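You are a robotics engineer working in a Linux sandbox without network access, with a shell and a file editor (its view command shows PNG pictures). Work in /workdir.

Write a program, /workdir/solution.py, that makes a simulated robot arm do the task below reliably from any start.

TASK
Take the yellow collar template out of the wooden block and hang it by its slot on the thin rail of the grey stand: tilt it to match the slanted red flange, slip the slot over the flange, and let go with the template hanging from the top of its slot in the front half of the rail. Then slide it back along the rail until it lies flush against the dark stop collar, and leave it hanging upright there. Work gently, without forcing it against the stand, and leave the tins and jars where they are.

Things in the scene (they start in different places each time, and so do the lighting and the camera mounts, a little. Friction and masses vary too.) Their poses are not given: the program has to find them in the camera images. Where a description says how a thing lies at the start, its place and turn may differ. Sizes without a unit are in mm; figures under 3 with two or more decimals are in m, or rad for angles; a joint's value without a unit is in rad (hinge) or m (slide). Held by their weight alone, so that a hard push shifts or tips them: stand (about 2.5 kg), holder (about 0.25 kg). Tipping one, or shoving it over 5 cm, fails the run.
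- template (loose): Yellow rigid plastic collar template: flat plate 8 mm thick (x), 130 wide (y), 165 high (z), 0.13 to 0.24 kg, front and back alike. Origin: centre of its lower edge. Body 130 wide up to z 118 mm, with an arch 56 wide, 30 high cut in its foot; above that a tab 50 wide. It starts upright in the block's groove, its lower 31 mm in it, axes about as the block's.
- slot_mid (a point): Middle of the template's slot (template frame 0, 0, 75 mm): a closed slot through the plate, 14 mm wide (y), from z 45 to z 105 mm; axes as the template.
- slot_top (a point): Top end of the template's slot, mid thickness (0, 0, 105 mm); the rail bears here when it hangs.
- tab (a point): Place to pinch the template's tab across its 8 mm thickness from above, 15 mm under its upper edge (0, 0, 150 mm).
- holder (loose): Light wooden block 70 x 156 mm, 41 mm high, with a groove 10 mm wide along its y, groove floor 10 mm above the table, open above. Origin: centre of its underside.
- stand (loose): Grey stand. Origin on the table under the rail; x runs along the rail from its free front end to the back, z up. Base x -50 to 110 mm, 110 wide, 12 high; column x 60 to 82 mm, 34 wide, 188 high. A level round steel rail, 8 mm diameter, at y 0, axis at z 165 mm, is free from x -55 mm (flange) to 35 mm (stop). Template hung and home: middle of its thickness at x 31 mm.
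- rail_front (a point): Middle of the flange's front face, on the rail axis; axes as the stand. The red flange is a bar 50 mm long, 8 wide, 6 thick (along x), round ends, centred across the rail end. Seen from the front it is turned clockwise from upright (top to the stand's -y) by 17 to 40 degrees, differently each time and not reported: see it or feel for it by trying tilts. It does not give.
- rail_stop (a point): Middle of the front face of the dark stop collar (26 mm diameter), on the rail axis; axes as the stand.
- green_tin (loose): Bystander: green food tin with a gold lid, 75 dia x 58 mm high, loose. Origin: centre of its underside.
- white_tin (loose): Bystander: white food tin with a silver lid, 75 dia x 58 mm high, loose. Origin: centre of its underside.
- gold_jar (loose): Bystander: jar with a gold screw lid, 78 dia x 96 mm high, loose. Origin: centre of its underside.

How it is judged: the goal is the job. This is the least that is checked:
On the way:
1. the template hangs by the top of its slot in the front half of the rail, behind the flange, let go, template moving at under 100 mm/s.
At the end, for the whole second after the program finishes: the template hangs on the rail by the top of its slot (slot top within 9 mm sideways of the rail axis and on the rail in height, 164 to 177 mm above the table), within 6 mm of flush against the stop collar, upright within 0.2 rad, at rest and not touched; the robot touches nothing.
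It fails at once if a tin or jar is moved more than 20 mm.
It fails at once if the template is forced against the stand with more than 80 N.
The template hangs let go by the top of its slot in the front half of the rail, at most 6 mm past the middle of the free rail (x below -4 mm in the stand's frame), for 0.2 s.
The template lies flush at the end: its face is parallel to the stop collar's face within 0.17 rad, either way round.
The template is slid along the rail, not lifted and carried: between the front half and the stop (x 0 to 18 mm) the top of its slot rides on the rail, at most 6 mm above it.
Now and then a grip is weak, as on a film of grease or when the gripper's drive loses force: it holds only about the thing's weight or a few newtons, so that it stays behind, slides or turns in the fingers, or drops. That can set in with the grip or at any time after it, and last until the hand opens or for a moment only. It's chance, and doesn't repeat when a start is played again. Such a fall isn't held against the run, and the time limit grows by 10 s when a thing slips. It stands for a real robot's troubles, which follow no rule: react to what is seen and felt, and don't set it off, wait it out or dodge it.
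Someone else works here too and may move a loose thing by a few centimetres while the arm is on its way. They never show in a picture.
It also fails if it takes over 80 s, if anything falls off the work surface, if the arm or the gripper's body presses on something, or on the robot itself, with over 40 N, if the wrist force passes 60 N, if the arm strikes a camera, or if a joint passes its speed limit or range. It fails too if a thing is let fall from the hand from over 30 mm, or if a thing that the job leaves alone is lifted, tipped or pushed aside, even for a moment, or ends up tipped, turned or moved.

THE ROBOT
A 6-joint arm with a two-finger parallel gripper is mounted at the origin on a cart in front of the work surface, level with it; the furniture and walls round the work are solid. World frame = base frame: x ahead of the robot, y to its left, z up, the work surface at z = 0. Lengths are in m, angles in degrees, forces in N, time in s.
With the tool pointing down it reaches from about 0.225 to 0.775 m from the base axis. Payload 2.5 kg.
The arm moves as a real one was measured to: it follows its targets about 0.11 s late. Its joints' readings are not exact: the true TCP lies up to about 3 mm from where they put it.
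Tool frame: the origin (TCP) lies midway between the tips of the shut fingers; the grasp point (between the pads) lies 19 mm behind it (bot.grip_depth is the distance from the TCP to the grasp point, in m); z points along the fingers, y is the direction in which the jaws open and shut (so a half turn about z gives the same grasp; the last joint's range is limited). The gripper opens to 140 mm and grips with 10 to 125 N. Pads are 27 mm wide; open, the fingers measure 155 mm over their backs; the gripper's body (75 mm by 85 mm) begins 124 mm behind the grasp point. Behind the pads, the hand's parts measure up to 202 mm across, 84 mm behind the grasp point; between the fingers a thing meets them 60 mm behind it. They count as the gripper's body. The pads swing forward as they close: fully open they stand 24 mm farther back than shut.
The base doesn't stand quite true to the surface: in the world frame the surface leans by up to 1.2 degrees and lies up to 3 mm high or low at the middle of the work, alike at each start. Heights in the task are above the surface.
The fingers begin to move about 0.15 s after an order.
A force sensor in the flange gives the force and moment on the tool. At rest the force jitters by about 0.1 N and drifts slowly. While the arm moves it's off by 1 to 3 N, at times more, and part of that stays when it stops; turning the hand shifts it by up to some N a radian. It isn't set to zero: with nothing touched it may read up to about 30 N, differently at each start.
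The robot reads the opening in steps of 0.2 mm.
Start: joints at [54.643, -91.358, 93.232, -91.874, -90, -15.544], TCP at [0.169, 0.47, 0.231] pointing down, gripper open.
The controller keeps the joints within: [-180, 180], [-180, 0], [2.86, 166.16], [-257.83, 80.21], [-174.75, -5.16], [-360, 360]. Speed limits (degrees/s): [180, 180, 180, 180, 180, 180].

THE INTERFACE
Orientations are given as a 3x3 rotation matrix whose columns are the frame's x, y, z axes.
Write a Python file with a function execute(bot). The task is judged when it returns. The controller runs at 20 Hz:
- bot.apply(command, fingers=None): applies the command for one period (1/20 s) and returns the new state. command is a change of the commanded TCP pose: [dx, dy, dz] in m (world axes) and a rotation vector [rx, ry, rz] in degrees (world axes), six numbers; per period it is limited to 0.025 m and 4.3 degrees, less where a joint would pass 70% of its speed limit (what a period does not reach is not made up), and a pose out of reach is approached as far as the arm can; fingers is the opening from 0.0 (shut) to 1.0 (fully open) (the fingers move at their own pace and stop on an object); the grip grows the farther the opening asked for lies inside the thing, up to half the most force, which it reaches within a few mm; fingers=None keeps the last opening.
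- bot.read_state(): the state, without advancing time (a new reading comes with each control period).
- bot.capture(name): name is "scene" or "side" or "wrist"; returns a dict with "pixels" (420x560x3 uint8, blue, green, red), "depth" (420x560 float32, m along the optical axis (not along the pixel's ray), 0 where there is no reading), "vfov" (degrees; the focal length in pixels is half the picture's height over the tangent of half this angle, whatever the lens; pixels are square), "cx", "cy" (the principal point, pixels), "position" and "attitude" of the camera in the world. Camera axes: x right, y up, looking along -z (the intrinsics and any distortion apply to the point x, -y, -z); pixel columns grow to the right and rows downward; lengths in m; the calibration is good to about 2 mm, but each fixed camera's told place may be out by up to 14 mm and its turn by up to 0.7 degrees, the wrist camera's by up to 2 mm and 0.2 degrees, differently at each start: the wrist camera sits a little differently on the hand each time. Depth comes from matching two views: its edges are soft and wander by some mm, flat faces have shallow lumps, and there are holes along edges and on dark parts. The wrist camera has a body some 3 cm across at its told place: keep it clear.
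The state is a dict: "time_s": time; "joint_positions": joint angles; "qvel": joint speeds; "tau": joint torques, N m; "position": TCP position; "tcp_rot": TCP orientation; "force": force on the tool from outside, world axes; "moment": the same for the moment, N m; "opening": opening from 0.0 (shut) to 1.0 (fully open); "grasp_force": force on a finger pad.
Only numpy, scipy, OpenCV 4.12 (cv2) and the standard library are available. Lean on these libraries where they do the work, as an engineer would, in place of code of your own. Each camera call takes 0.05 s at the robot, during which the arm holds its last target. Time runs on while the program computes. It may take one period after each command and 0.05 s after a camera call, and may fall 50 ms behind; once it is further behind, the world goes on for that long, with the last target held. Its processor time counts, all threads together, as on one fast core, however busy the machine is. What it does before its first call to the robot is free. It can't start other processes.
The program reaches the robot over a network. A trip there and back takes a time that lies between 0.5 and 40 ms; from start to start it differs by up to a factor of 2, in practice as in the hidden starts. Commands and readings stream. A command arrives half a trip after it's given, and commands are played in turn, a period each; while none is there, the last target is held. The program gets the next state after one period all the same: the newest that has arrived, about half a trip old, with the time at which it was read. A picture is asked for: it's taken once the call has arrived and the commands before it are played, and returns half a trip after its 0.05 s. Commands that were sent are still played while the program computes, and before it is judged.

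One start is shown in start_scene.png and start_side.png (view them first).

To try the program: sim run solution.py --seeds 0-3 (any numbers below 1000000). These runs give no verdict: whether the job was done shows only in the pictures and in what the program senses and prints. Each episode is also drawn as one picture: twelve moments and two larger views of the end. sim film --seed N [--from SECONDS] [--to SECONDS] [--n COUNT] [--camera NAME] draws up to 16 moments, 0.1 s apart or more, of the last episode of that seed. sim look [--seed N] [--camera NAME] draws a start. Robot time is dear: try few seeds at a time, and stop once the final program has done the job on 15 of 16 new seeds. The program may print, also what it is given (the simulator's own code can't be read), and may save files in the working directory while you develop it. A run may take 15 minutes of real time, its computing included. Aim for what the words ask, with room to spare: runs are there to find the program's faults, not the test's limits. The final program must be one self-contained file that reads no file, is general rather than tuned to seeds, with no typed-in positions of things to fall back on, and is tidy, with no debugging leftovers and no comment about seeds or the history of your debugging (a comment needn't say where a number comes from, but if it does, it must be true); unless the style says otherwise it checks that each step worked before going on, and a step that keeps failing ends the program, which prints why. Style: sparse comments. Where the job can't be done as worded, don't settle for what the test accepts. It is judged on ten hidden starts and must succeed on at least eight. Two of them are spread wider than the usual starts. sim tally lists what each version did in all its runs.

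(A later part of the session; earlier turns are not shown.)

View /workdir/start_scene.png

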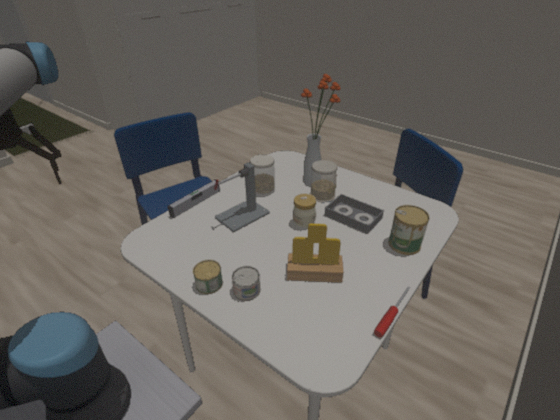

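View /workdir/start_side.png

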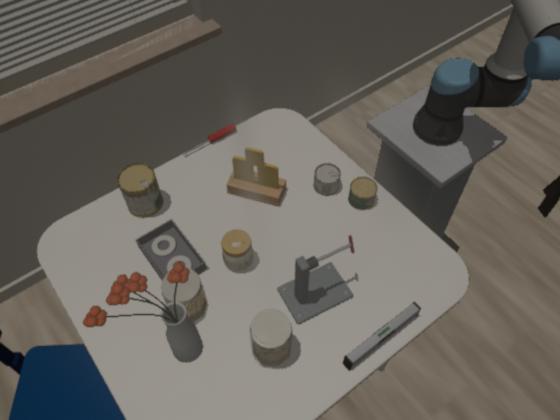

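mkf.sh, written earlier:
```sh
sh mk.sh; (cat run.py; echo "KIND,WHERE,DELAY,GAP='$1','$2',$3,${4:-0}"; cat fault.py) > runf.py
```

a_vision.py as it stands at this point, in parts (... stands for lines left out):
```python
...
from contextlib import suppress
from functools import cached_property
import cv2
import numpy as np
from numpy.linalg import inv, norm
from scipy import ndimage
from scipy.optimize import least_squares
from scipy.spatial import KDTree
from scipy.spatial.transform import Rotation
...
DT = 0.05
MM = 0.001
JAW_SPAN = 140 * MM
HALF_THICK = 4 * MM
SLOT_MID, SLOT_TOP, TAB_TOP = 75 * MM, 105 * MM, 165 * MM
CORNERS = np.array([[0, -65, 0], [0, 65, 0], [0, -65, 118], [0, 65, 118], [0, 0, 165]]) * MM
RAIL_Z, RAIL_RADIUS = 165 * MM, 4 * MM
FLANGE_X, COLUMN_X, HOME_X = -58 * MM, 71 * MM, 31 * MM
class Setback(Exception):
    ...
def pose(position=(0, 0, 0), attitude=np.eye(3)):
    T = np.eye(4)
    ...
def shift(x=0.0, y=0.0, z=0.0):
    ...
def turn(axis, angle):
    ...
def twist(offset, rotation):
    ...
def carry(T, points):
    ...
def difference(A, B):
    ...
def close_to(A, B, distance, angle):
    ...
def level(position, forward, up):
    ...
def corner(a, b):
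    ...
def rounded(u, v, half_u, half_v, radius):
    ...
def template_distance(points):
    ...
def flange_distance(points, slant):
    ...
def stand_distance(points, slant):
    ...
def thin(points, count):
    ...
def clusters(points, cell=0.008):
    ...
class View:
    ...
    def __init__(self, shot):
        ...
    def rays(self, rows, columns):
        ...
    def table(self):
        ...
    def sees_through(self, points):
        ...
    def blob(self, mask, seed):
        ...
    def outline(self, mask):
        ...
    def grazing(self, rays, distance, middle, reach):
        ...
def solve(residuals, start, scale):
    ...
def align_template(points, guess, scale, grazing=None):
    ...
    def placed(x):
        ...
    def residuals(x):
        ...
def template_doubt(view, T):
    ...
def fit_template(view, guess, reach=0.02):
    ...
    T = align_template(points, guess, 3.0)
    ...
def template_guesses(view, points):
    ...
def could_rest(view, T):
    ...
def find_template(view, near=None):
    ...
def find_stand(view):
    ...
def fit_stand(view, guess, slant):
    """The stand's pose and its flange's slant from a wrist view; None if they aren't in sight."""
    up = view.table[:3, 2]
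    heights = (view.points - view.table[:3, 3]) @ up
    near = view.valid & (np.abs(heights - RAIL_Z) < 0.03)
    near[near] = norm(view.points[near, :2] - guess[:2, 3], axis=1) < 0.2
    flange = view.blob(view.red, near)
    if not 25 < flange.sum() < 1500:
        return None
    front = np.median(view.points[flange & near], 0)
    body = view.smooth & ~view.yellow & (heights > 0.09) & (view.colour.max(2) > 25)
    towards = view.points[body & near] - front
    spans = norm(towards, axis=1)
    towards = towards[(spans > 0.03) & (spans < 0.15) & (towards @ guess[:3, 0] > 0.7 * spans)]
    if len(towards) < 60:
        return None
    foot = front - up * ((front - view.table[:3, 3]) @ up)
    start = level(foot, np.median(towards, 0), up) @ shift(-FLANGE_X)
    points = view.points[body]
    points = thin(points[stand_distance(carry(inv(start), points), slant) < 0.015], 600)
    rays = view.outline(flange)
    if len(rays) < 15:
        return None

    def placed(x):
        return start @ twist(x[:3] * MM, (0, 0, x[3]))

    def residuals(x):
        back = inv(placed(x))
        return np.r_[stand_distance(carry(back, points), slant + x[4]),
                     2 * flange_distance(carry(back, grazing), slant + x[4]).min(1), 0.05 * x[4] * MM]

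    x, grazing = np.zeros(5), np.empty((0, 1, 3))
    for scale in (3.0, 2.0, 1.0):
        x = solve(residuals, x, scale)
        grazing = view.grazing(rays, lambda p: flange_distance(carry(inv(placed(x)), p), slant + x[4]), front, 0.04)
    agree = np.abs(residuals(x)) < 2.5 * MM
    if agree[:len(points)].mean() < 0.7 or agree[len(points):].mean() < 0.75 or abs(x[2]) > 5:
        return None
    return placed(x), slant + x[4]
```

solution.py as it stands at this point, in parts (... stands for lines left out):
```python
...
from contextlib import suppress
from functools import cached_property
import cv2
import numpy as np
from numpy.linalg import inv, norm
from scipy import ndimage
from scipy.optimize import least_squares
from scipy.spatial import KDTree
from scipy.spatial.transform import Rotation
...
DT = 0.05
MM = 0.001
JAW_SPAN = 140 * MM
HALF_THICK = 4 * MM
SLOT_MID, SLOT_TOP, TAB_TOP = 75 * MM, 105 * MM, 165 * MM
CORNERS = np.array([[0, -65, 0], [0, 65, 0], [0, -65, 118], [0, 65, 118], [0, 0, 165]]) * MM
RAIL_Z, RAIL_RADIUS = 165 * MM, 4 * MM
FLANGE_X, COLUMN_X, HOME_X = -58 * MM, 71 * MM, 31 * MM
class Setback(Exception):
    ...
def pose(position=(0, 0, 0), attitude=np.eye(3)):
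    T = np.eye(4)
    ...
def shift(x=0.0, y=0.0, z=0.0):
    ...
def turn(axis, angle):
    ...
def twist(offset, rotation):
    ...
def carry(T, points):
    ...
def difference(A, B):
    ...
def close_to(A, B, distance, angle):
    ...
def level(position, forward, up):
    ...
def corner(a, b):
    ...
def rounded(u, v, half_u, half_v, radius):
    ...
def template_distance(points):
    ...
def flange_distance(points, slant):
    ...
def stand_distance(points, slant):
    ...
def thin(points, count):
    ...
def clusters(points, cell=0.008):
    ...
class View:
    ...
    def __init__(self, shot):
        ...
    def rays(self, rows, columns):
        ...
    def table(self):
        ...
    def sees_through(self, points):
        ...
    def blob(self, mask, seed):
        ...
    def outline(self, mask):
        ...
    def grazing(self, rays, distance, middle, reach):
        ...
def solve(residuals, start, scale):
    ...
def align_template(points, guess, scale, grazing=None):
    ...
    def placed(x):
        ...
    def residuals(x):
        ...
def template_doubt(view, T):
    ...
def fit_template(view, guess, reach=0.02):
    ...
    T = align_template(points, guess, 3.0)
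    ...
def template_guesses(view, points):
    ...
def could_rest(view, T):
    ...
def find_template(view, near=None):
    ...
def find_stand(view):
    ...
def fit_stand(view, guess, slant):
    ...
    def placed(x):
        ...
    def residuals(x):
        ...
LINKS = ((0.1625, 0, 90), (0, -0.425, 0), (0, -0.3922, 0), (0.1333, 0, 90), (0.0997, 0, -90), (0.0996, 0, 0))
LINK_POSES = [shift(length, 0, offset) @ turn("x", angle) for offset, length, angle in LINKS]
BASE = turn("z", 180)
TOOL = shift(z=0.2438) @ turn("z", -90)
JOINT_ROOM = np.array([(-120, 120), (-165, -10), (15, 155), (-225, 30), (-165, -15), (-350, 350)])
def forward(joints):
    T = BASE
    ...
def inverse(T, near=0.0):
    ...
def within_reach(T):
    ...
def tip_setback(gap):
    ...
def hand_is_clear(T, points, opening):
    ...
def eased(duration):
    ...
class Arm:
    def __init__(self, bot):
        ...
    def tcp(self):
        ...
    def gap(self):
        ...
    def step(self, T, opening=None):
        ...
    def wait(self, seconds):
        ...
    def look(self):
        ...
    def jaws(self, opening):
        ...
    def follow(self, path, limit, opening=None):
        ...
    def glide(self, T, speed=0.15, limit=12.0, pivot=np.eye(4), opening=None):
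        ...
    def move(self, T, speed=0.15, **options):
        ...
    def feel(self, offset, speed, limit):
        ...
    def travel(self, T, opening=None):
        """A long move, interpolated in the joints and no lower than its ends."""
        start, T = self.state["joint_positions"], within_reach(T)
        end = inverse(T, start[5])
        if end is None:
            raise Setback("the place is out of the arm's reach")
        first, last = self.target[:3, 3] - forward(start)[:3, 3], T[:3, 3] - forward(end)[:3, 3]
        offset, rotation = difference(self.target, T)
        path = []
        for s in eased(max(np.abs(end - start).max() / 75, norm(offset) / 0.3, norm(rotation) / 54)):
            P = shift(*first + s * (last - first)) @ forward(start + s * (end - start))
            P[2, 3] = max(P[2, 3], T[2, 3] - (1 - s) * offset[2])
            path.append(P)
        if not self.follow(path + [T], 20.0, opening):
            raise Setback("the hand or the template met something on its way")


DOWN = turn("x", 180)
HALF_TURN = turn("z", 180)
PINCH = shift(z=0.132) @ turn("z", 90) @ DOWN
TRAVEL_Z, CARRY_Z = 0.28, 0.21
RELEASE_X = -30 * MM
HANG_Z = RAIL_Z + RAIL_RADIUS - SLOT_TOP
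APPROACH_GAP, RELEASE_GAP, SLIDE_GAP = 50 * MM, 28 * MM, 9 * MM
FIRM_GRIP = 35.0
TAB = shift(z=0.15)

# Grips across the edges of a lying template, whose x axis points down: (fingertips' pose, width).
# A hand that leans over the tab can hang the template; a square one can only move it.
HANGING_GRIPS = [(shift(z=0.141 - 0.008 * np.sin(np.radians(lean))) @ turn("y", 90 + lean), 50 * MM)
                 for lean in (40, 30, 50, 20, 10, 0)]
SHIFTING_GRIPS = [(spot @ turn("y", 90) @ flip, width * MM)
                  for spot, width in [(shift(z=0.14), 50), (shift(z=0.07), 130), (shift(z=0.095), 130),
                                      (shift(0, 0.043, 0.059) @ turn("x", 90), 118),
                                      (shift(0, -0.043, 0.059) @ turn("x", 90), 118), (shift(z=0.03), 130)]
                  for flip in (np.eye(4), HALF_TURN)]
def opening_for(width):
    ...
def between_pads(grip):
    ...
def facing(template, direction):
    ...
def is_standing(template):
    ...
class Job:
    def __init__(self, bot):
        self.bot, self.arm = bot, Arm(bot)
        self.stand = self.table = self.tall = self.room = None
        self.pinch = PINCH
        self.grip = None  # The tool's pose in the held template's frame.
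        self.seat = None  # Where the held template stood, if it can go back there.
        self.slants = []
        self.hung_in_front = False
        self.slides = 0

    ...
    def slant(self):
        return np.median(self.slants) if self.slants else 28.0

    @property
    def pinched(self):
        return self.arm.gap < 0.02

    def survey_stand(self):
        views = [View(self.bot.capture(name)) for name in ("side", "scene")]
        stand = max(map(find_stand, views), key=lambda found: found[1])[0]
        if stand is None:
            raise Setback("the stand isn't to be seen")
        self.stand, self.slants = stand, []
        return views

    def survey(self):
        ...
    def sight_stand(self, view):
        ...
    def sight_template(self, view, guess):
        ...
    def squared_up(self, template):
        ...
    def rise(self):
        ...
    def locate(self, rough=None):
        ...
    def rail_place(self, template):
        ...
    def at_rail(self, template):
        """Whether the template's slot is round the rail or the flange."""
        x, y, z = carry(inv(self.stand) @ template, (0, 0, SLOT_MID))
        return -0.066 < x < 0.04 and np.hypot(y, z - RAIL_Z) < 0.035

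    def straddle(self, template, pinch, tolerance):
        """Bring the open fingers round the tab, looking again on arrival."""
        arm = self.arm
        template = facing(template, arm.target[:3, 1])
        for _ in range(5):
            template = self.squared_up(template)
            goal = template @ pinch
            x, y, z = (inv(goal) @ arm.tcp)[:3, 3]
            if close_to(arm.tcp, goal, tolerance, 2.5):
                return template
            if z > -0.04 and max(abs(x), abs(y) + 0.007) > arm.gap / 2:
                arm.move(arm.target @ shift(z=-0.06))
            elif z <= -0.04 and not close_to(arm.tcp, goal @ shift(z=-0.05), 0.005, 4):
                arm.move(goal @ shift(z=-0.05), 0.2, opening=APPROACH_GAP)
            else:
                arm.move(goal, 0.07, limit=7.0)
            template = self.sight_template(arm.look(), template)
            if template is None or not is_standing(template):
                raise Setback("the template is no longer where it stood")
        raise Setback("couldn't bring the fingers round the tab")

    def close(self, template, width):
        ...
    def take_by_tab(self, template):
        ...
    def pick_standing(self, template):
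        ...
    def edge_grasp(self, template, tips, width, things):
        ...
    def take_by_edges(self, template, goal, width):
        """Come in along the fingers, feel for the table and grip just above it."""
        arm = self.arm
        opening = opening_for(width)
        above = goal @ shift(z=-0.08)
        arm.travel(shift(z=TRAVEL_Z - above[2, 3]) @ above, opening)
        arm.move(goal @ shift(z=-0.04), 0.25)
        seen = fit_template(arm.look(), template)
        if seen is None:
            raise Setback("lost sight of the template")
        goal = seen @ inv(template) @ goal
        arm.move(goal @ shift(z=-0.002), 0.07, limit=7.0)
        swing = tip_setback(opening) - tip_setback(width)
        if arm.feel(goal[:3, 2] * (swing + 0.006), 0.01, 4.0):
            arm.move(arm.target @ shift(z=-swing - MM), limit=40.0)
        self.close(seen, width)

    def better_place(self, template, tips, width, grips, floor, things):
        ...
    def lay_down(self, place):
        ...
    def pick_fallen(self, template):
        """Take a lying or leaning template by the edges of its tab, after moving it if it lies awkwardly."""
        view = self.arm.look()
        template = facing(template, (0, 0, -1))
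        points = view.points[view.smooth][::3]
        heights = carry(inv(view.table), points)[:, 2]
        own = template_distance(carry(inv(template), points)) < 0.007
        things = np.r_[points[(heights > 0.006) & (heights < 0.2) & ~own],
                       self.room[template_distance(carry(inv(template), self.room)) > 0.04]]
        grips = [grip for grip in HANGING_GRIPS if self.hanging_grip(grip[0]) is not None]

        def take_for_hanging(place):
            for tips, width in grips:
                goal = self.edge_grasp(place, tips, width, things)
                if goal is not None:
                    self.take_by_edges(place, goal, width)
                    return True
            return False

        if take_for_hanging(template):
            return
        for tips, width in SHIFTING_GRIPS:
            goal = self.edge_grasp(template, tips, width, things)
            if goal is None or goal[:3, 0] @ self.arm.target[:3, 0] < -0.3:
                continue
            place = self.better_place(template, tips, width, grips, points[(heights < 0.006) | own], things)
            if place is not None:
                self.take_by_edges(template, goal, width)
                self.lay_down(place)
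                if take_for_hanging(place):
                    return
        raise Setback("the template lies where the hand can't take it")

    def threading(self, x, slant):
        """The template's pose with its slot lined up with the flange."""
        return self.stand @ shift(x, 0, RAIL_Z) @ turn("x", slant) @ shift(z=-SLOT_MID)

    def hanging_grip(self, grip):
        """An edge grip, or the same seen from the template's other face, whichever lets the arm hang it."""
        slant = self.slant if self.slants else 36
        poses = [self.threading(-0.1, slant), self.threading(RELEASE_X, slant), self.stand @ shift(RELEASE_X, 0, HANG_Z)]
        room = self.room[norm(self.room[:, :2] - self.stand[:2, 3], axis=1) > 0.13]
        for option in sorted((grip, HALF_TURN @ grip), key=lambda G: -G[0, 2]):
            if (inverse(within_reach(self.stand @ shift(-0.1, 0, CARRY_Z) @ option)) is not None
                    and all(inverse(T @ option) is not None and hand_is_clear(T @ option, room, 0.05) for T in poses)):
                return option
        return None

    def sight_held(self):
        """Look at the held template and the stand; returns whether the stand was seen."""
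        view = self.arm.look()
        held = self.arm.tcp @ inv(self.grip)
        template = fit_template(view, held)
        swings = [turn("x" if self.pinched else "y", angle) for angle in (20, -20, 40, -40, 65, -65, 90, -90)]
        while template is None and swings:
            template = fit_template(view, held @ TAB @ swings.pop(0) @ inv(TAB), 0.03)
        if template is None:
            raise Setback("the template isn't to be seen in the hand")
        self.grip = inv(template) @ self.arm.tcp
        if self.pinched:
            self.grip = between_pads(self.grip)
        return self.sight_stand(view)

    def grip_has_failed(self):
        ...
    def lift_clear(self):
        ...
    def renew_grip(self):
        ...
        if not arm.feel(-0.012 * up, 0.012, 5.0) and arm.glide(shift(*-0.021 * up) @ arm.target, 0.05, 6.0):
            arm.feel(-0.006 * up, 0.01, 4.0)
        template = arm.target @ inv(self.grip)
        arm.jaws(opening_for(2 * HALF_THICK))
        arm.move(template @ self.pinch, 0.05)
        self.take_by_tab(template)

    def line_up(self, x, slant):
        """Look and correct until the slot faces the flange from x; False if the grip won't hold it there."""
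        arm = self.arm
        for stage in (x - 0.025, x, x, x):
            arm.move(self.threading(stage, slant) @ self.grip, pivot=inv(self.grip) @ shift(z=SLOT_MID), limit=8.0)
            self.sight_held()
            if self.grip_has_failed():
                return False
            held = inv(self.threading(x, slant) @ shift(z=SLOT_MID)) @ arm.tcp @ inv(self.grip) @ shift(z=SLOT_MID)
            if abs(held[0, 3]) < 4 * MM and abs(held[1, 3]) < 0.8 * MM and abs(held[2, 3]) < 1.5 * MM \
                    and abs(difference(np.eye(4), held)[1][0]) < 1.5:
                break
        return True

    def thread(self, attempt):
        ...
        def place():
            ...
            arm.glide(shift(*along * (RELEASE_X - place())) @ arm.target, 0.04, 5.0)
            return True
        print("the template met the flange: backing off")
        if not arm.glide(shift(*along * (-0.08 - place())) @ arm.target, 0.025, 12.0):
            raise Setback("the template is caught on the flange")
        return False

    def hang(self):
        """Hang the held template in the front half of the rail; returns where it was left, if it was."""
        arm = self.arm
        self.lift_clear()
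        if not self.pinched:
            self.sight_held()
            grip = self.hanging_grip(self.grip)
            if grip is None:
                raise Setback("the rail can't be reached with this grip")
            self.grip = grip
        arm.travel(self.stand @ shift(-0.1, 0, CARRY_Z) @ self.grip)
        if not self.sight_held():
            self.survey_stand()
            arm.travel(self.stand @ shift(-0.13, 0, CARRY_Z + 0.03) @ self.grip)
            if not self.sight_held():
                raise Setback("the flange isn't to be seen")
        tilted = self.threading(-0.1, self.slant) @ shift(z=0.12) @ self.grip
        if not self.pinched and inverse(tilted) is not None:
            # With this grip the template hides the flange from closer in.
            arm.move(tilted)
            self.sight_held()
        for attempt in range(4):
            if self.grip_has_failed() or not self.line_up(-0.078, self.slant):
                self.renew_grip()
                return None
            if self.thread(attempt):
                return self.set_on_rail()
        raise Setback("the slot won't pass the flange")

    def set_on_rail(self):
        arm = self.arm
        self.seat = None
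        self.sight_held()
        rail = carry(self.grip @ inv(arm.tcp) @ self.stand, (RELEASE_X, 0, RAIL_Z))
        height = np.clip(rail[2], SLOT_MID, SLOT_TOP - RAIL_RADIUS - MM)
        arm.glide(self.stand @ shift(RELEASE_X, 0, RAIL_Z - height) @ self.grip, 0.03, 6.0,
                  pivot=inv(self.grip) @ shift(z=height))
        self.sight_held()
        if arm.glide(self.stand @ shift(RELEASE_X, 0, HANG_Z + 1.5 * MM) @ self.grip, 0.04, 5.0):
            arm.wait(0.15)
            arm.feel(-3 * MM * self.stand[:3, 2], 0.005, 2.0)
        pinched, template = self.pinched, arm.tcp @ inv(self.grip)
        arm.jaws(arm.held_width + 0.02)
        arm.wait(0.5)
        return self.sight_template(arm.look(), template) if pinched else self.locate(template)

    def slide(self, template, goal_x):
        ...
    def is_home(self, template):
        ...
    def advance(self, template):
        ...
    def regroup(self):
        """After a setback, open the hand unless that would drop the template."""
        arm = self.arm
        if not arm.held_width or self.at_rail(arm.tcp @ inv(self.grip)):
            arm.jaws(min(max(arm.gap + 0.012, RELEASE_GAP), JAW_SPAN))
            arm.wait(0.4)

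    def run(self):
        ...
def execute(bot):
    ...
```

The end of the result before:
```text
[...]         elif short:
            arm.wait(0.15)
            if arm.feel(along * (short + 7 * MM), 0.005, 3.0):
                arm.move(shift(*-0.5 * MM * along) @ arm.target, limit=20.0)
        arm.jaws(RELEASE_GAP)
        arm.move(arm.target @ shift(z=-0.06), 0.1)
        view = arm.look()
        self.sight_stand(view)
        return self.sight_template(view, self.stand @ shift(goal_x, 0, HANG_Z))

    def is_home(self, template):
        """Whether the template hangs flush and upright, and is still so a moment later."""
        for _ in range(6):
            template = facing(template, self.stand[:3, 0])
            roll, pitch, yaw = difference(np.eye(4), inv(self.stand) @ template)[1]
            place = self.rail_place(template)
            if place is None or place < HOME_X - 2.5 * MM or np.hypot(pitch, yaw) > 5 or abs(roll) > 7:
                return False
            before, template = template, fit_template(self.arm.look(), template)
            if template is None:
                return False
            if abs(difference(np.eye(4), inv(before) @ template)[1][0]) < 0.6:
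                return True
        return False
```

```bash
cd /workdir; python3 - <<'E'
s=open('b_job.py').read()
def rep(a,b,n=1):
    global s
    assert s.count(a)==n,(a,s.count(a))
    s=s.replace(a,b)
def between(a,b,new):
    global s
    i=s.index(a); j=s.index(b,i); s=s[:i]+new+s[j:]
rep("return -0.066 < x < 0.04","return -0.061 < x < 0.04")
rep("z > -0.04 and","z > -0.034 and"); rep("z <= -0.04 and","z <= -0.034 and"); rep("goal @ shift(z=-0.05)","goal @ shift(z=-0.043)",2)
rep("arm.move(goal, 0.07, limit=7.0)","arm.move(goal, 0.055, limit=7.0)")
rep("RELEASE_X = -30 * MM","STAGE_X, READY_X, RELEASE_X = -108 * MM, -78 * MM, -30 * MM")
rep("self.threading(-0.1, slant), self.threading(RELEASE_X, slant), self.stand @ shift(RELEASE_X, 0, HANG_Z)]","self.threading(STAGE_X, slant), self.threading(RELEASE_X, slant),\n                 self.stand @ shift(RELEASE_X, 0, HANG_Z)]")
rep("shift(-0.1, 0, CARRY_Z)","shift(STAGE_X, 0, CARRY_Z)",2)
rep("self.threading(-0.1, self.slant)","self.threading(STAGE_X, self.slant)")
rep("shift(-0.13, 0, CARRY_Z + 0.03)","shift(STAGE_X - 0.02, 0, CARRY_Z + 0.03)")
rep("self.line_up(-0.078, self.slant)","self.line_up()")
between("    def line_up","    def hang(self)",'''    def line_up(self):
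        """Look and correct until the slot faces the flange; False if the grip won't hold it there."""
        arm = self.arm
        slot = shift(z=SLOT_MID)
        for x in (STAGE_X, READY_X, READY_X, READY_X):
            arm.move(self.threading(x, self.slant) @ self.grip, pivot=inv(self.grip) @ slot, limit=8.0)
            self.sight_held()
            if self.grip_has_failed():
                return False
            error = inv(self.threading(READY_X, self.slant) @ slot) @ self.held @ slot
            offset, rotation = difference(np.eye(4), error)
            if np.all(np.abs(offset) < np.array([4, 0.8, 1.5]) * MM) and abs(rotation[0]) < 1.5:
                break
        return True

    def thread(self, attempt):
        """Slip the slot over the flange; True once the template is seen behind it, False if it was backed off."""
        arm = self.arm

        def to_go(x):
            return x - carry(inv(self.stand) @ arm.target @ inv(self.grip), (0, 0, SLOT_MID))[0]

        along = self.stand[:3, 0]
        sideways = (0, 1.5, -1.5, 0)[attempt] * MM * self.threading(0, self.slant)[:3, 1]
        arm.feel(along * to_go(-0.07) + sideways, 0.025, 4.0)
        if not arm.feel(along * to_go(-0.047), 0.015, 4.0) or to_go(-0.049) < 0:
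            arm.glide(shift(*along * to_go(RELEASE_X)) @ arm.target, 0.04, 5.0)
            self.sight_held()
            if self.at_rail(self.held) and to_go(-0.049) < 0:
                return True
        print("the slot didn't pass the flange: backing off")
        if not arm.glide(shift(*along * to_go(READY_X)) @ arm.target, 0.025, 12.0):
            raise Setback("the template is caught on the flange")
        return False

''')
rep('''        self.seat = None
        self.sight_held()
        rail = carry(self.grip @ inv(arm.tcp) @ self.stand,''','''        self.seat = None
        rail = carry(inv(self.held) @ self.stand,''')
rep('''    def set_on_rail(self):
''','''    def set_on_rail(self):
        """Turn the template upright about the rail, lower it until it bears, and let go."""
''')
rep("self.pinched, arm.tcp @ inv(self.grip)","self.pinched, self.held")
rep("self.at_rail(arm.tcp @ inv(self.grip))","self.at_rail(self.held)")
rep('''        held = self.arm.tcp @ inv(self.grip)
        template = fit_template(view, held)
''','''        template = fit_template(view, self.held)
''')
rep("fit_template(view, held @ TAB","fit_template(view, self.held @ TAB")
rep('''    def survey_stand''','''    @property
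    def held(self):
        return self.arm.tcp @ inv(self.grip)

    def survey_stand''')
rep("self.arm.gap < 0.02","self.arm.held_width == 2 * HALF_THICK")
open('b_job.py','w').write(s)
s=open('a_vision.py').read()
rep('''    flange = view.blob(view.red, near)
''','''    red_on_table = ndimage.binary_opening(view.red & view.valid & (heights < 0.05), iterations=2)
    flange = view.blob(view.red & ~ndimage.binary_dilation(red_on_table, iterations=3), near)
''')
open('a_vision.py','w').write(s)
E
F='pick_st|set_on|slide$|drawn'
sh mkf.sh drop thread 2.7; sim run runf.py --seeds 12 | grep -vE "$F";  sh mkf.sh weak thread 0.3 7.9; sim run runf.py --seeds 8| grep -vE "$F"; sh mkf.sh drop hang 2.2; sim run runf.py --seeds 10-11| grep -vE "$F"
```

```text
seed 12: ran (38.65 s, 0.92 s of it while the program computed)
  peaks (forces smoothed over 0.04 s; joint_speed as a share of its limit): {'wrist_N': 5.48, 'joint_speed': 0.24}
  printed:
      1.0   survey T [ 579.6 -158.7    4.6  158.1    0.2    2. ] S [436.7 299.    0.  -12.    0.    0. ]
      5.5   sight_template #2 [ 575.8 -152.5   12.   -20.5    1.     0.5]
      7.0   sight_template #3 [ 577.2 -154.    12.1  -20.4    0.5    0.2]
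      8.7   sight_template #4 [ 578.4 -154.3   12.2  -20.7   -0.4    0.1]
     10.7 hang
     15.4   sight_held #5 grip [  0.   -0.  132.2   0.    0.    0. ] 61N S [439.7 299.7   6.6 -15.4] 23.3
     17.1   sight_held #6 grip [  0.    0.  132.2   0.    0.    0. ] 61N S [440.6 299.7   6.8 -14.7] 22.9
     18.1   sight_held #7 grip [  0.    0.1 132.3   0.    0.    0. ] 61N S [440.4 299.3   6.6 -14.8] 22.8
    FAULT at 20.8167
     18.1 thread
     21.6   sight_held #8 grip [  0.  -14.4 155.5   0.    0.   18.7] 59N S [440.2 298.7   6.4 -14.8] 22.7
     22.4    follow True limit 6.0 peak [-1.1  0.1 -3.5] 8/7
     22.6   sight_held #9 grip [  0.  -14.6 155.5   0.    0.   19. ] 59N S [440.3 298.9   6.5 -15. ] 22.2
     23.7    follow False limit 2.0 peak [-0.7 -1.5  5.8] 8/12
     24.8   sight_template #10 [408.9 303.9  70.8 -14.4  -0.4  -1.4] top-in-stand [-33.5  -0.  169.    0.6  -0.8  -1.6]
     25.9   sight_template #11 [407.3 308.4  70.7 -14.3   0.9   0.9] top-in-stand [-34.   -0.2 169.    0.7   0.4   0.6]
     27.3   sight_template #12 [407.4 307.3  70.8 -13.8   0.7  -0.1] top-in-stand [-33.9   0.5 169.1   1.2   0.3  -0.4]
     29.0   sight_template #13 [404.9 308.2  70.9 -14.5   2.3  -0.1] top-in-stand [-33.7   0.8 169.1   0.6   1.8  -0.4]
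     34.7    follow False limit 3.0 peak [-4.2  0.3  2.5] 31/45
     36.9   sight_template #14 [469.4 289.4  70.2 -15.4   0.6  -0.6] top-in-stand [ 30.3   0.8 169.   -0.1   0.1  -0.9]
    done: the template hangs flush against the stop collar
    grip events [(9.49, 61, 5.8), (21.02, 4, 8.1), (21.47, 59, 4.0), (23.88, 25, 6.5)]
     37.2 d/r_21971974.pkl
1 run
seed 8: ran (53.87 s, 0.82 s of it while the program computed)
  peaks (forces smoothed over 0.04 s; joint_speed as a share of its limit): {'wrist_N': 5.71, 'joint_speed': 0.25}
  printed:
      0.9   survey T [442.3 183.9  22.   -7.    0.5   3.3] S [ 571.6 -221.7    0.    -8.     0.     0. ]
      3.8   sight_template #2 [448.1 196.2  15.2  -5.1   0.3   0.4]
      5.3   sight_template #3 [448.7 196.3  15.   -5.    0.2   0.4]
      7.1   sight_template #4 [448.6 196.   15.   -5.1   0.3   0.2]
      9.1 hang
     13.1   sight_held #5 grip [  0.   -0.3 132.2   0.    0.    0.1] 61N S [ 563.3 -215.     1.    -5. ] 24.9
     14.9   sight_held #6 grip [  0.   -0.2 132.3   0.    0.    0.1] 61N S [ 563.5 -214.7    0.7   -4.5] 21.7
     15.8   sight_held #7 grip [  0.   -0.3 132.3   0.    0.    0.3] 61N S [ 563.7 -214.8    0.6   -4.4] 20.9
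    FAULT at 16.0667
     15.8 thread
     17.1    follow False limit 4.0 peak [-6.2  0.4  1.9] 12/31
    the slot didn't pass the flange: backing off
     18.3 renew_grip
    the grip isn't holding: back to the block for a fresh one
     22.3   sight_held #8 grip [  0.    2.3 142.    0.    0.   -1.2] 1N S None 0.0
     24.1   sight_held #9 grip [  0.    2.  141.9   0.    0.   -0.8] 1N S None 0.0
     27.3    follow False limit 4.0 peak [ 0.4 -0.4  6.5] 8/12
     30.1 hang
     34.1   sight_held #10 grip [  0.    0.3 132.3   0.    0.    0.1] 61N S [ 562.9 -214.9    1.1   -5. ] 21.2
     35.8   sight_held #11 grip [  0.    0.3 132.1   0.    0.    0.1] 61N S [ 563.4 -214.6    0.7   -4.5] 22.0
     36.7   sight_held #12 grip [  0.    0.3 132.3   0.    0.    0.1] 61N S [ 563.8 -214.9    0.6   -4.6] 21.5
     36.7 thread
     40.2   sight_held #13 grip [  0.    0.3 132.2   0.    0.    0.1] 61N S [ 563.6 -215.2    0.5   -4.5] 21.3
     41.7   sight_held #14 grip [  0.    0.1 132.    0.    0.    0.3] 61N S [ 563.8 -215.4    0.9   -4.8] 21.4
     43.6    follow False limit 2.0 peak [-1.1  0.6  4.9] 7/12
     44.7   sight_template #15 [ 533.  -213.3   65.2   -4.7    0.4    0.1] top-in-stand [-31.2   0.1 169.1   0.1   0.   -0.2]
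     50.0    follow False limit 3.0 peak [-4.3  0.5  2.7] 31/45
     52.1   sight_template #16 [ 592.6 -219.2   64.7   -4.3    1.1   -0.2] top-in-stand [ 29.7   0.2 168.9   0.4   0.7  -0.5]
    done: the template hangs flush against the stop collar
    grip events [(7.84, 62, 5.8), (16.27, 12, 7.6), (28.77, 41, 6.5), (43.81, 0, 9.8)]
     52.4 d/r_21993585.pkl
1 run
seed 10: ran (26.63 s, 0.48 s of it while the program computed)
  peaks (forces smoothed over 0.04 s; joint_speed as a share of its limit): {'wrist_N': 9.88, 'joint_speed': 0.3}
  printed:
      1.0   survey T [522.  123.6   9.3  -3.5   0.3  -3.1] S [ 467.6 -283.4    0.    12.     0.     0. ]
      4.3   sight_template #2 [520.7 108.8  12.   -2.4   0.6   0.2]
      5.7   sight_template #3 [521.6 108.7  12.   -2.3   0.4   0.3]
      7.4   sight_template #4 [521.7 108.8  12.1  -2.3   0.4   0.4]
    FAULT at 11.666699999999999
      9.5 hang
    12.3 s: the template slipped out of the fingers
     13.4   survey T [550.7 -48.9   3.4  -9.9 -63.3   1.7] S [ 467.6 -283.4    0.    12.     0.     0. ]
     14.7   sight_template #8 [551.1 -49.5   3.5  -9.5 -63.6   0.3]
     14.7 pick_fallen
     15.0 take_by_edges
     21.3    follow False limit 4.0 peak [ 2.  -1.5  8.2] 6/17
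     22.5 hang
     24.5   sight_held #11 grip [  8.9   1.8 142.6  90.4   0.6 -90.3] 62N S None 0.0
    24.5 s: the rail can't be reached with this grip
     24.5 hang
     24.7   sight_held #12 grip [  8.8   1.8 142.6  90.3   0.6 -90.3] 62N S None 0.0
    24.7 s: the rail can't be reached with this grip
     24.7 hang
     25.0   sight_held #13 grip [  8.8   1.9 142.6  90.4   0.6 -90.4] 62N S None 0.0
    25.0 s: the rail can't be reached with this grip
     25.0 hang
     25.2   sight_held #14 grip [  8.8   1.8 142.6  90.4   0.6 -90.4] 62N S None 0.0
    25.2 s: the rail can't be reached with this grip
    gave up: the rail can't be reached with this grip
    grip events [(8.22, 61, 6.0), (11.87, 0, 10.0), (22.11, 63, 46.8)]
     25.2 d/r_22005385.pkl
seed 11: ran (26.91 s, 0.9 s of it while the program computed)
  peaks (forces smoothed over 0.04 s; joint_speed as a share of its limit): {'wrist_N': 20.9, 'joint_speed': 0.32}
  printed:
      1.0   survey T [431.8  67.5  78.2 -40.    6.8 -61.1] S [ 631.9 -174.2    0.   -12.     0.     0. ]
      4.0   sight_template #2 [507.1 139.5  13.3 -45.6   0.3   0.3]
      5.6   sight_template #3 [506.4 139.1  12.9 -45.4   0.4  -0. ]
      7.4   sight_template #4 [506.4 138.8  12.8 -45.4   0.3  -0.2]
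    FAULT at 11.6083
      9.4 hang
    12.3 s: the template slipped out of the fingers
     13.4   survey T [549.6 -27.   13.1  55.4 -83.7  93.4] S [ 631.9 -174.2    0.   -12.     0.     0. ]
     14.6   sight_template #8 [550.7 -27.5  12.2  57.2 -83.8  91.5] top-in-stand [  2.5  97.3  11.5  74.9 -83.6  88.4]
     14.6 pick_fallen
     14.8   better_place [537.6 -57.4   4.6 128.5  89.6  69.8]
     14.8 take_by_edges
     21.2    follow False limit 4.0 peak [-10.3   1.8  21.2] 12/20
     22.4 lay_down
     22.7    follow False limit 15.0 peak [  2.8  -2.7 -18.6] 4/30
    22.7 s: the hand or the template met something on its way
     22.7 hang
     24.7   sight_held #11 grip [ 18.6  -0.4  70.1  89.9   0.3 -89.9] 75N S [ 614.8 -174.    -0.5  -14.5] 22.9
    24.7 s: the rail can't be reached with this grip
     24.7 hang
     25.0   sight_held #12 grip [ 18.5  -0.6  70.1  89.9   0.3 -90. ] 75N S [ 614.9 -174.    -0.4  -14.5] 23.0
    25.0 s: the rail can't be reached with this grip
     25.0 hang
     25.3   sight_held #13 grip [ 18.6  -0.5  70.1  89.9   0.3 -90.1] 75N S [ 614.8 -174.    -0.4  -14.6] 23.3
    25.3 s: the rail can't be reached with this grip
    gave up: the rail can't be reached with this grip
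    grip events [(8.16, 60, 6.0), (11.86, 0, 13.6), (22.02, 66, 126.2)]
     25.3 d/r_22005756.pkl
2 run
```

View /workdir/pics/film_27_11.png

```bash
cd /workdir; ls pics | tail -30; python3 - <<'E'
import pickle,cv2,numpy as np
np.set_printoptions(suppress=True,precision=1,linewidth=170)
rows=[]
for f in('d/r_22005385.pkl','d/r_22005756.pkl'):
    L=pickle.load(open(f,'rb'))
    rows.append(np.hstack([L['shots'][i][1]['pixels'] for i in (9,10,11)]))
    for s,c,g in L['states']:
        if 20.7<s['time_s']<23.0: print(round(s['time_s'],2),s['position']*1e3,s['force'],round(s['opening']*140,1),round(s['grasp_force'],1))
cv2.imwrite('m.png',np.vstack(rows))
E
```

View /workdir/m.png

```text
The path /workdir/pics/film_27_11.png does not exist. Please provide a valid path.
```

```text
film_18_4.png
film_18_5.png
film_19_6.png
film_21_3.png
film_21_4.png
film_22_6.png
film_30_10.png
film_30_11.png
film_30_12.png
film_30_13.png
film_30_14.png
film_30_7.png
film_30_8.png
film_30_9.png
film_31_12.png
film_32_8.png
film_34_10.png
film_34_11.png
film_4_0.png
film_4_1.png
film_6_0.png
film_6_1.png
look_1.png
look_2.png
look_3.png
look_4.png
look_5.png
look_6.png
look_7.png
part_0_13.png
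20.71 [424.3 -25.9  59.9] [ 5.3 18.4  9.8] 66.1 0.0
20.76 [423.7 -25.7  58.5] [ 5.  18.1  8.6] 66.1 0.0
20.81 [423.3 -25.5  57.6] [ 5.1 18.2  9.5] 66.1 0.0
20.86 [423.  -25.4  57. ] [ 5.3 18.4  9.3] 66.1 0.0
20.91 [422.9 -25.4  56.7] [ 5.3 18.2  9.6] 66.1 0.0
20.96 [422.8 -25.4  56.6] [ 5.6 18.1  9.7] 66.1 0.0
21.01 [422.8 -25.3  56.5] [ 5.3 18.1  9.8] 66.1 0.0
21.06 [422.7 -25.3  56.3] [ 5.5 18.4 10.1] 66.1 0.0
21.11 [422.5 -25.3  55.9] [ 5.5 18.1 10.5] 66.1 0.1
21.16 [422.4 -25.3  55.5] [ 6.1 17.8 11.3] 66.1 0.6
21.21 [422.3 -25.3  55.2] [ 6.4 17.2 13.9] 66.1 1.6
21.26 [422.2 -25.3  54.9] [ 7.1 16.8 16.9] 66.1 2.9
21.31 [422.1 -25.3  54.7] [ 7.3 16.7 17.8] 66.1 3.5
21.36 [422.2 -25.4  54.9] [ 6.4 17.3 15.9] 66.1 2.5
21.41 [422.3 -25.4  55.2] [ 5.5 17.8 13. ] 66.1 1.3
21.46 [422.5 -25.4  55.6] [ 5.5 18.2 10.3] 66.1 0.4
21.51 [422.7 -25.4  56.2] [ 5.1 18.1  9.5] 66.1 0.0
21.56 [423.1 -25.4  57. ] [ 5.3 18.9 10.2] 66.1 0.0
21.61 [423.4 -25.5  57.5] [ 4.8 18.4 10.2] 66.1 0.0
21.66 [423.6 -25.5  57.8] [ 4.9 18.3 10.4] 66.1 0.0
21.71 [423.6 -25.6  57.9] [ 4.9 18.3 10.3] 66.1 0.0
21.76 [423.6 -25.6  57.9] [ 5.  18.5 10.3] 66.1 0.0
21.81 [423.6 -25.6  58. ] [ 5.  18.4  9.9] 66.1 0.0
21.86 [423.6 -25.6  58. ] [ 4.9 18.4 10.1] 66.1 0.0
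21.91 [423.6 -25.5  58. ] [ 5.  18.4 10. ] 62.6 0.0
21.96 [423.6 -25.5  58. ] [ 5.6 20.1 11.1] 57.6 0.8
22.01 [423.7 -25.4  58. ] [ 6.2 19.9 13. ] 52.6 1.7
22.06 [423.8 -25.4  58.1] [ 8.  20.5 21.3] 48.3 33.4
22.11 [424.  -25.4  58.4] [ 6.3 20.4 20.4] 46.8 62.9
22.16 [424.  -25.4  58.4] [ 6.8 20.1 19.7] 46.8 62.8
22.21 [424.  -25.4  58.4] [ 7.  20.  19.5] 46.8 62.8
22.26 [424.  -25.4  58.4] [ 7.2 20.3 19.3] 46.8 62.8
22.31 [424.  -25.4  58.4] [ 6.8 20.1 19.4] 46.8 62.8
22.36 [424.  -25.4  58.4] [ 6.7 20.3 19.4] 46.8 62.8
22.41 [424.  -25.4  58.4] [ 7.2 20.  19.6] 46.8 62.8
22.46 [424.  -25.4  58.4] [ 7.  20.1 19.3] 46.8 62.8
22.51 [424.  -25.4  58.4] [ 6.8 20.3 19.5] 46.8 62.8
22.56 [424.  -25.4  58.4] [ 7.  20.2 19.7] 46.8 62.8
22.61 [423.9 -25.4  58.5] [ 6.9 19.9 17.4] 46.8 62.5
22.66 [423.9 -25.4  58.8] [ 6.4 19.4 11.7] 46.8 61.8
22.71 [423.7 -25.4  59.7] [ 5.3 18.3  7.5] 46.6 61.9
22.76 [423.5 -25.5  61.5] [ 5.2 18.7  7.6] 46.6 61.9
22.81 [423.4 -25.5  64.3] [ 4.6 18.7  7.5] 46.6 61.9
22.86 [423.4 -25.5  68. ] [ 4.  18.7  7.7] 46.6 61.9
22.91 [423.5 -25.5  72.4] [ 5.2 18.7  8.1] 46.6 61.9
22.96 [423.5 -25.5  77.6] [ 4.9 18.6  7.2] 46.6 61.9
20.73 [610.8 -64.6 -10. ] [-4.4  7.  -5.4] 139.9 0.0
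20.77 [610.8 -64.7 -10.5] [-4.2  6.9 -5. ] 139.9 0.0
20.82 [610.8 -64.7 -11. ] [-4.8  6.6 -4.9] 139.9 0.0
20.88 [610.7 -64.8 -11.5] [-4.5  6.7 -4.9] 139.9 0.0
20.93 [610.7 -64.8 -12. ] [-4.7  6.8 -5.1] 139.9 0.0
20.98 [610.7 -64.9 -12.4] [-4.8  7.  -5.3] 139.9 0.0
21.02 [610.6 -64.9 -12.9] [-4.3  7.  -5.3] 139.9 0.0
21.07 [610.6 -64.9 -13.4] [-5.1  7.6 -2.7] 139.9 1.4
21.12 [610.7 -65.  -13.7] [-9.3  8.2  6.2] 139.9 5.6
21.18 [610.8 -65.  -13.8] [-12.5   8.3  12.4] 139.9 8.6
21.23 [610.8 -65.  -13.9] [-14.3   8.1  15.7] 139.9 10.3
21.27 [610.8 -65.  -13.7] [-11.2   8.4   9.2] 139.9 6.8
21.32 [610.7 -64.9 -13.5] [-7.7  7.6 -0.2] 139.9 2.6
21.38 [610.7 -64.9 -13.3] [-4.2  7.1 -5.7] 139.9 0.0
21.43 [610.7 -64.9 -12.7] [-3.7  7.3 -5.2] 139.9 0.0
21.48 [610.8 -64.8 -11.6] [-3.7  6.8 -6.2] 139.9 0.0
21.52 [610.9 -64.7 -10.4] [-4.2  7.2 -5.3] 139.9 0.0
21.57 [611.  -64.6  -9.5] [-3.9  6.5 -5.4] 139.9 0.0
21.62 [611.1 -64.6  -9. ] [-4.8  7.  -5.6] 139.9 0.0
21.68 [611.1 -64.6  -8.8] [-4.6  7.2 -5.8] 139.9 0.0
21.73 [611.1 -64.6  -8.7] [-4.6  7.3 -5.7] 139.9 0.0
21.77 [611.  -64.5  -8.7] [-4.9  7.3 -6. ] 139.9 0.0
21.82 [611.  -64.5  -8.7] [-4.6  7.7 -5.9] 139.9 0.0
21.88 [611.  -64.5  -8.7] [-4.3  7.4 -5.9] 139.1 0.0
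21.93 [611.  -64.5  -8.7] [-4.4  7.6 -6.1] 134.1 0.0
21.98 [611.  -64.6  -8.7] [-6.2  9.5  7.4] 129.3 10.6
22.02 [611.8 -64.6  -7.6] [-8.5 11.9 18.8] 126.2 66.1
22.07 [611.9 -64.6  -7.4] [-6.7  9.4 10.6] 126.0 69.2
22.12 [611.9 -64.6  -7.4] [-6.6  9.6 10.5] 126.0 69.3
22.18 [611.9 -64.6  -7.4] [-6.4  9.5 10.4] 126.0 69.3
22.23 [611.9 -64.6  -7.4] [-6.4  9.7 10.2] 126.0 69.3
22.27 [611.9 -64.6  -7.4] [-6.5  9.3 10.6] 126.0 69.3
22.32 [611.9 -64.6  -7.4] [-6.6  9.6 10.4] 126.0 69.3
22.38 [611.9 -64.6  -7.4] [-6.8  9.5 10.3] 126.0 69.3
22.43 [611.9 -64.6  -7.4] [-6.3  9.4 10.2] 126.0 69.3
22.48 [611.9 -64.6  -7.4] [-6.   9.4  9.3] 126.0 69.2
22.52 [611.8 -64.6  -7.2] [-4.3  8.7  4.4] 125.8 70.5
22.57 [611.7 -64.5  -6.9] [-2.6  6.7 -4.2] 125.7 73.5
22.62 [611.  -64.5  -6.2] [-3.9  6.8 -8.3] 125.5 74.5
22.68 [610.9 -64.5  -4.8] [-4.1  6.9 -6.4] 125.5 74.5
22.73 [611.3 -64.6  -4.3] [-3.7  7.1 -6.2] 125.5 74.5
22.77 [611.5 -64.5  -5.3] [-3.6  7.  -7.6] 125.5 74.5
22.82 [611.4 -64.5  -6.1] [-3.3  7.1 -8.2] 125.5 74.5
22.88 [611.3 -64.5  -5.7] [-3.4  6.9 -7.8] 125.5 74.5
22.93 [611.3 -64.5  -4.3] [-3.4  6.1 -7.6] 125.5 74.5
22.98 [611.4 -64.5  -1.8] [-3.5  6.8 -7.4] 125.5 74.5
```

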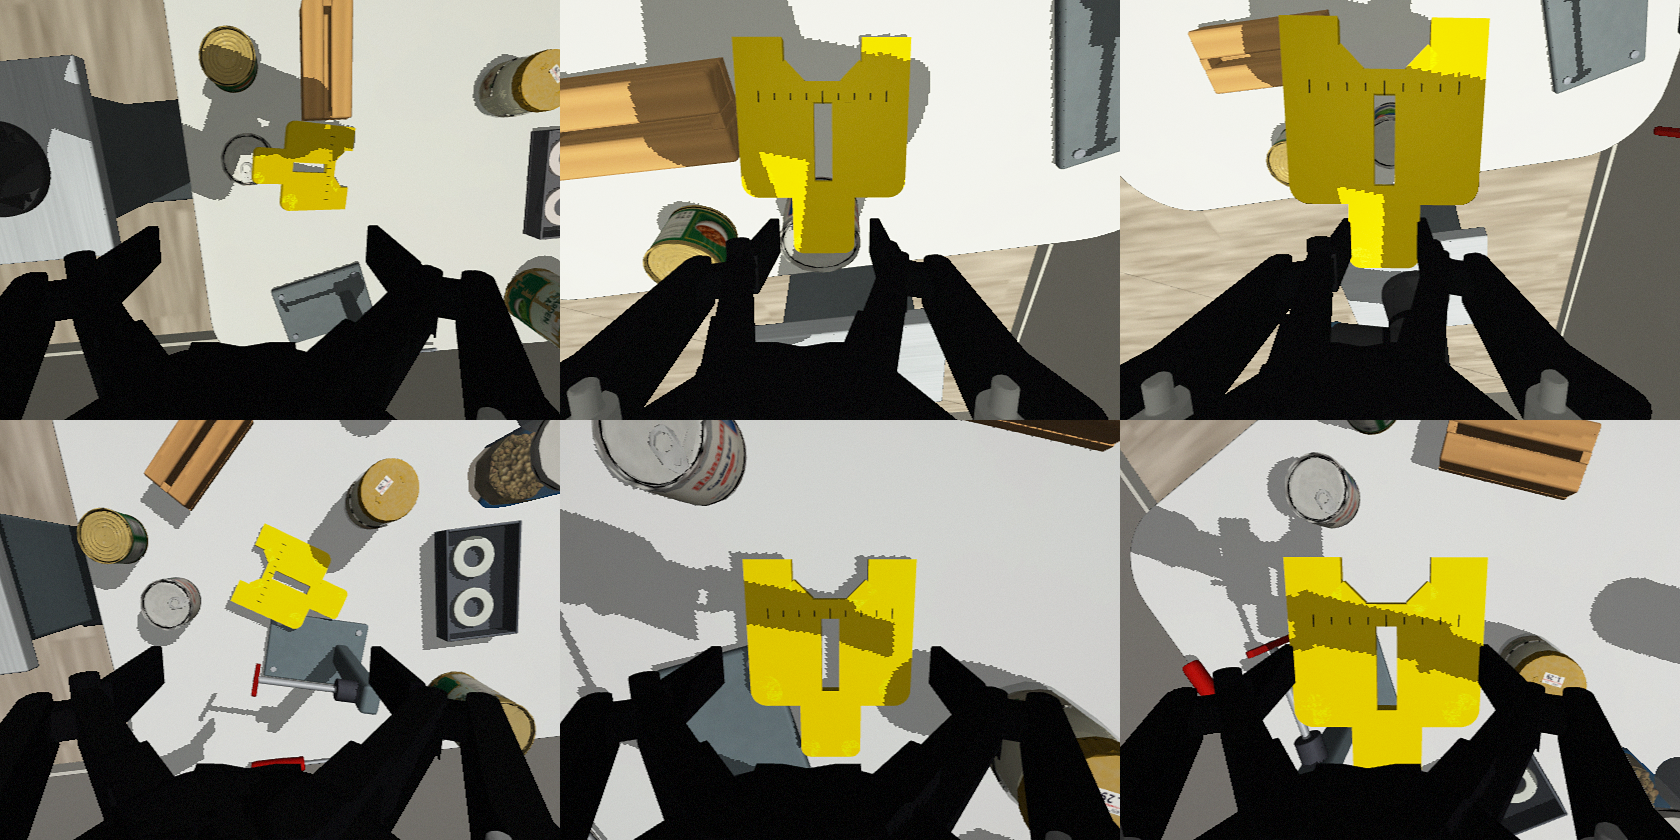

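```bash
cd /workdir; python3 - <<'E'
s=open('b_job.py').read()
def rep(a,b,n=1):
    global s
    assert s.count(a)==n,(a,s.count(a))
    s=s.replace(a,b)
def between(a,b,new):
    global s
    i=s.index(a); j=s.index(b,i); s=s[:i]+new+s[j:]
rep('''shift(z=-swing - MM), limit=40.0)
        self.close(seen, width)
''','''shift(z=-1.2 * swing - MM), limit=40.0)
        self.close(seen, width)
        # The closing pads may press on the table, and that force goes as they lift.
        arm.move(shift(z=0.006) @ arm.target, 0.04, limit=40.0)
''')
between("    def hanging_grip","    def sight_held",'''    def hanging_grip(self, grip, leeway=0):
        """An edge grip, or the same seen from the template's other face, whichever lets the arm hang it."""
        slants = (self.slant,) if self.slants else (20, 38)
        poses = [self.threading(x, slant) for x in (STAGE_X, RELEASE_X) for slant in slants]
        poses.append(self.stand @ shift(RELEASE_X, 0, HANG_Z))
        room = self.room[norm(self.room[:, :2] - self.stand[:2, 3], axis=1) > 0.13]

        def works(G):
            return (inverse(within_reach(self.stand @ shift(STAGE_X, 0, CARRY_Z) @ G)) is not None
                    and all(inverse(T @ G) is not None and hand_is_clear(T @ G, room, 0.05) for T in poses))

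        for option in sorted((grip, HALF_TURN @ grip), key=lambda G: -G[0, 2]):
            if all(works(option @ turn("y", lean)) for lean in {-leeway, leeway}):
                return option
        return None

''')
rep("self.hanging_grip(grip[0]) is not None","self.hanging_grip(grip[0], leeway=6) is not None")
rep("(40, 30, 50, 20, 10, 0)","(40, 30, 50, 20, 10)")
open('b_job.py','w').write(s)
E
F='pick_st|set_on|slide$|drawn'
sh mkf.sh drop hang 2.2; sim run runf.py --seeds 10-11| grep -vE "$F"
```

```text
seed 10: ran (62.37 s, 1.15 s of it while the program computed)
  peaks (forces smoothed over 0.04 s; joint_speed as a share of its limit): {'wrist_N': 30.66, 'joint_speed': 0.36}
  printed:
      1.0   survey T [522.  123.6   9.3  -3.5   0.3  -3.1] S [ 467.6 -283.4    0.    12.     0.     0. ]
      4.2   sight_template #2 [520.7 109.4  12.1  -2.4   0.6   0.5]
      5.7   sight_template #3 [521.7 108.5  12.1  -2.3   0.3   0.4]
      7.4   sight_template #4 [521.9 108.5  12.2  -2.3   0.4   0.3]
    the grip is weak: opening and closing again
    FAULT at 12.708300000000001
     10.5 hang
    13.4 s: the template slipped out of the fingers
     14.5   survey T [ 532.1 -106.     4.6  -31.1  -89.4   41.6] S [ 467.6 -283.4    0.    12.     0.     0. ]
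     15.8   sight_template #8 [ 533.1 -104.     4.   -32.2  -89.4   42.4]
     15.8 pick_fallen
     16.1 take_by_edges
     22.1    follow False limit 4.0 peak [-21.6   5.9  27.3] 7/17
    the grip is weak: opening and closing again
     25.2 hang
     27.2   sight_held #11 grip [ -5.3   1.8 140.4  90.    0.4 -57.4] 62N S [ 470.4 -286.7   -0.6   14.4] 32.4
     32.9   sight_held #12 grip [ -0.5   1.3 136.3  88.5   0.5 -50.2] 62N S [ 471.3 -291.7    0.    14. ] 34.1
     35.0   sight_held #13 grip [ -0.6   1.6 136.1  88.5   0.6 -49.2] 62N S [ 471.3 -290.8   -1.8   14.1] 33.8
     36.8   sight_held #14 grip [ -0.6   1.3 136.3  88.6   0.5 -49.1] 62N S None 0.0
     37.6   sight_held #15 grip [ -0.6   1.4 136.3  88.5   0.7 -49. ] 62N S None 0.0
     37.6 thread
     41.0   sight_held #16 grip [ -0.7  -0.9 136.6  88.5   0.5 -49.1] 62N S [ 471.5 -290.7   -1.2   14.2] 34.0
     43.1   sight_held #17 grip [ -0.7   1.4 136.3  88.4   0.7 -49.2] 62N S [ 471.5 -291.7    0.1   14.4] 34.4
     44.3    follow False limit 5.0 peak [-1.7  3.2 14.2] 19/20
     49.7   sight_template #18 [ 445.2 -293.9   63.2   14.3    0.4    1.9] top-in-stand [-22.5  -0.5 169.    0.1  -0.1   1.5]
     51.2   sight_template #19 [ 445.4 -294.4   63.6   14.8    0.1    2. ] top-in-stand [-23.1  -1.2 169.4   0.6  -0.4   1.5]
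     52.9   sight_template #20 [ 445.7 -294.6   63.5   14.5    0.7    2. ] top-in-stand [-21.8  -1.4 169.3   0.3   0.2   1.5]
     58.5    follow False limit 3.0 peak [-4.3 -1.3  2.4] 38/44
     60.6   sight_template #21 [ 497.2 -281.9   63.1   14.2    0.7    1.8] top-in-stand [ 30.6  -0.5 169.   -0.1   0.3   1.4]
    done: the template hangs flush against the stop collar
    grip events [(8.16, 61, 6.0), (8.41, 30, 7.0), (9.21, 43, 6.5), (12.96, 0, 10.0), (22.9, 62, 45.5), (23.15, 9, 49.3), (24.3, 62, 45.5), (30.47, 25, 47.5), (30.52, 63, 44.3), (44.49, 9, 48.5)]
     60.9 d/r_22039635.pkl
seed 11: ran (74.78 s, 1.08 s of it while the program computed)
  peaks (forces smoothed over 0.04 s; joint_speed as a share of its limit): {'wrist_N': 19.23, 'joint_speed': 0.36}
  printed:
      1.0   survey T [431.8  67.5  78.2 -40.    6.8 -61.1] S [ 631.9 -174.2    0.   -12.     0.     0. ]
      4.0   sight_template #2 [507.1 139.5  13.3 -45.6   0.3   0.3]
      5.6   sight_template #3 [506.4 139.1  12.9 -45.4   0.4  -0. ]
      7.4   sight_template #4 [506.4 138.8  12.8 -45.4   0.3  -0.2]
    FAULT at 11.6083
      9.4 hang
    12.3 s: the template slipped out of the fingers
     13.4   survey T [549.6 -27.   13.1  55.4 -83.7  93.4] S [ 631.9 -174.2    0.   -12.     0.     0. ]
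     14.6   sight_template #8 [550.7 -27.5  12.3  56.5 -83.7  92.3] top-in-stand [  2.6  97.3  11.6  74.  -83.5  89.2]
     14.6 pick_fallen
     14.9   better_place [537.6 -57.4   4.6 127.8  89.6  69. ]
     14.9 take_by_edges
     21.2    follow False limit 4.0 peak [-7.9  1.9 16.2] 12/21
     22.9 lay_down
     29.6    follow False limit 4.0 peak [-6.3  0.7 22.3] 9/21
     31.3 take_by_edges
     36.8    follow False limit 4.0 peak [1.7 7.1 9.6] 9/17
    the grip is weak: opening and closing again
     39.9 hang
     41.9   sight_held #12 grip [ -7.3  -0.4 141.4  89.9  -0.1 -47. ] 62N S [ 612.8 -171.6   -1.5  -14.9] 29.0
     45.7   sight_held #13 grip [ -6.7  -0.4 141.4  89.9  -0.  -49.7] 62N S [ 613.7 -174.2    1.2  -14.3] 23.7
     47.3   sight_held #14 grip [ -6.5  -0.3 141.4  89.8  -0.1 -49.8] 62N S [ 613.2 -174.6    0.5  -14.6] 22.9
     49.2   sight_held #15 grip [ -6.5  -0.3 141.3  89.9  -0.1 -49.9] 62N S None 0.0
     50.1   sight_held #16 grip [ -6.6  -0.5 141.2  89.9  -0.2 -49.9] 62N S None 0.0
     50.1 thread
     53.5   sight_held #17 grip [ -6.5  -0.3 141.3  89.9  -0.1 -49.9] 62N S [ 614.  -175.8    0.7  -15.5] 23.4
     55.0   sight_held #18 grip [ -6.6  -0.4 141.4  89.9  -0.  -49.9] 62N S [ 614.2 -174.9    1.2  -14.7] 23.7
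     57.1    follow False limit 2.0 peak [-0.5 -0.3  3.5] 10/13
     62.6   sight_template #19 [ 583.4 -167.4   63.9  -14.7    0.3    0.7] top-in-stand [-30.7  -0.  169.1  -0.2  -0.    0.4]
     63.9   sight_template #20 [ 582.6 -167.6   63.8  -14.4    0.5    0.6] top-in-stand [-30.9  -0.4 168.9   0.1   0.2   0.4]
     65.6   sight_template #21 [ 583.3 -167.9   63.9  -14.5    0.3    0.5] top-in-stand [-30.6  -0.2 169.   -0.1   0.    0.3]
     70.8    follow False limit 3.0 peak [-4.9  2.1  2.6] 25/44
     73.0   sight_template #22 [ 643.  -184.    63.3  -14.4    0.2    0.1] top-in-stand [ 30.6   0.3 169.    0.3  -0.1  -0.1]
    done: the template hangs flush against the stop collar
    grip events [(8.16, 60, 6.0), (11.86, 0, 13.6), (21.98, 66, 126.0), (29.82, 0, 137.4), (37.57, 44, 46.6), (37.77, 26, 47.8), (38.92, 44, 46.6), (57.36, 0, 57.4)]
     73.3 d/r_22041662.pkl
2 run
```

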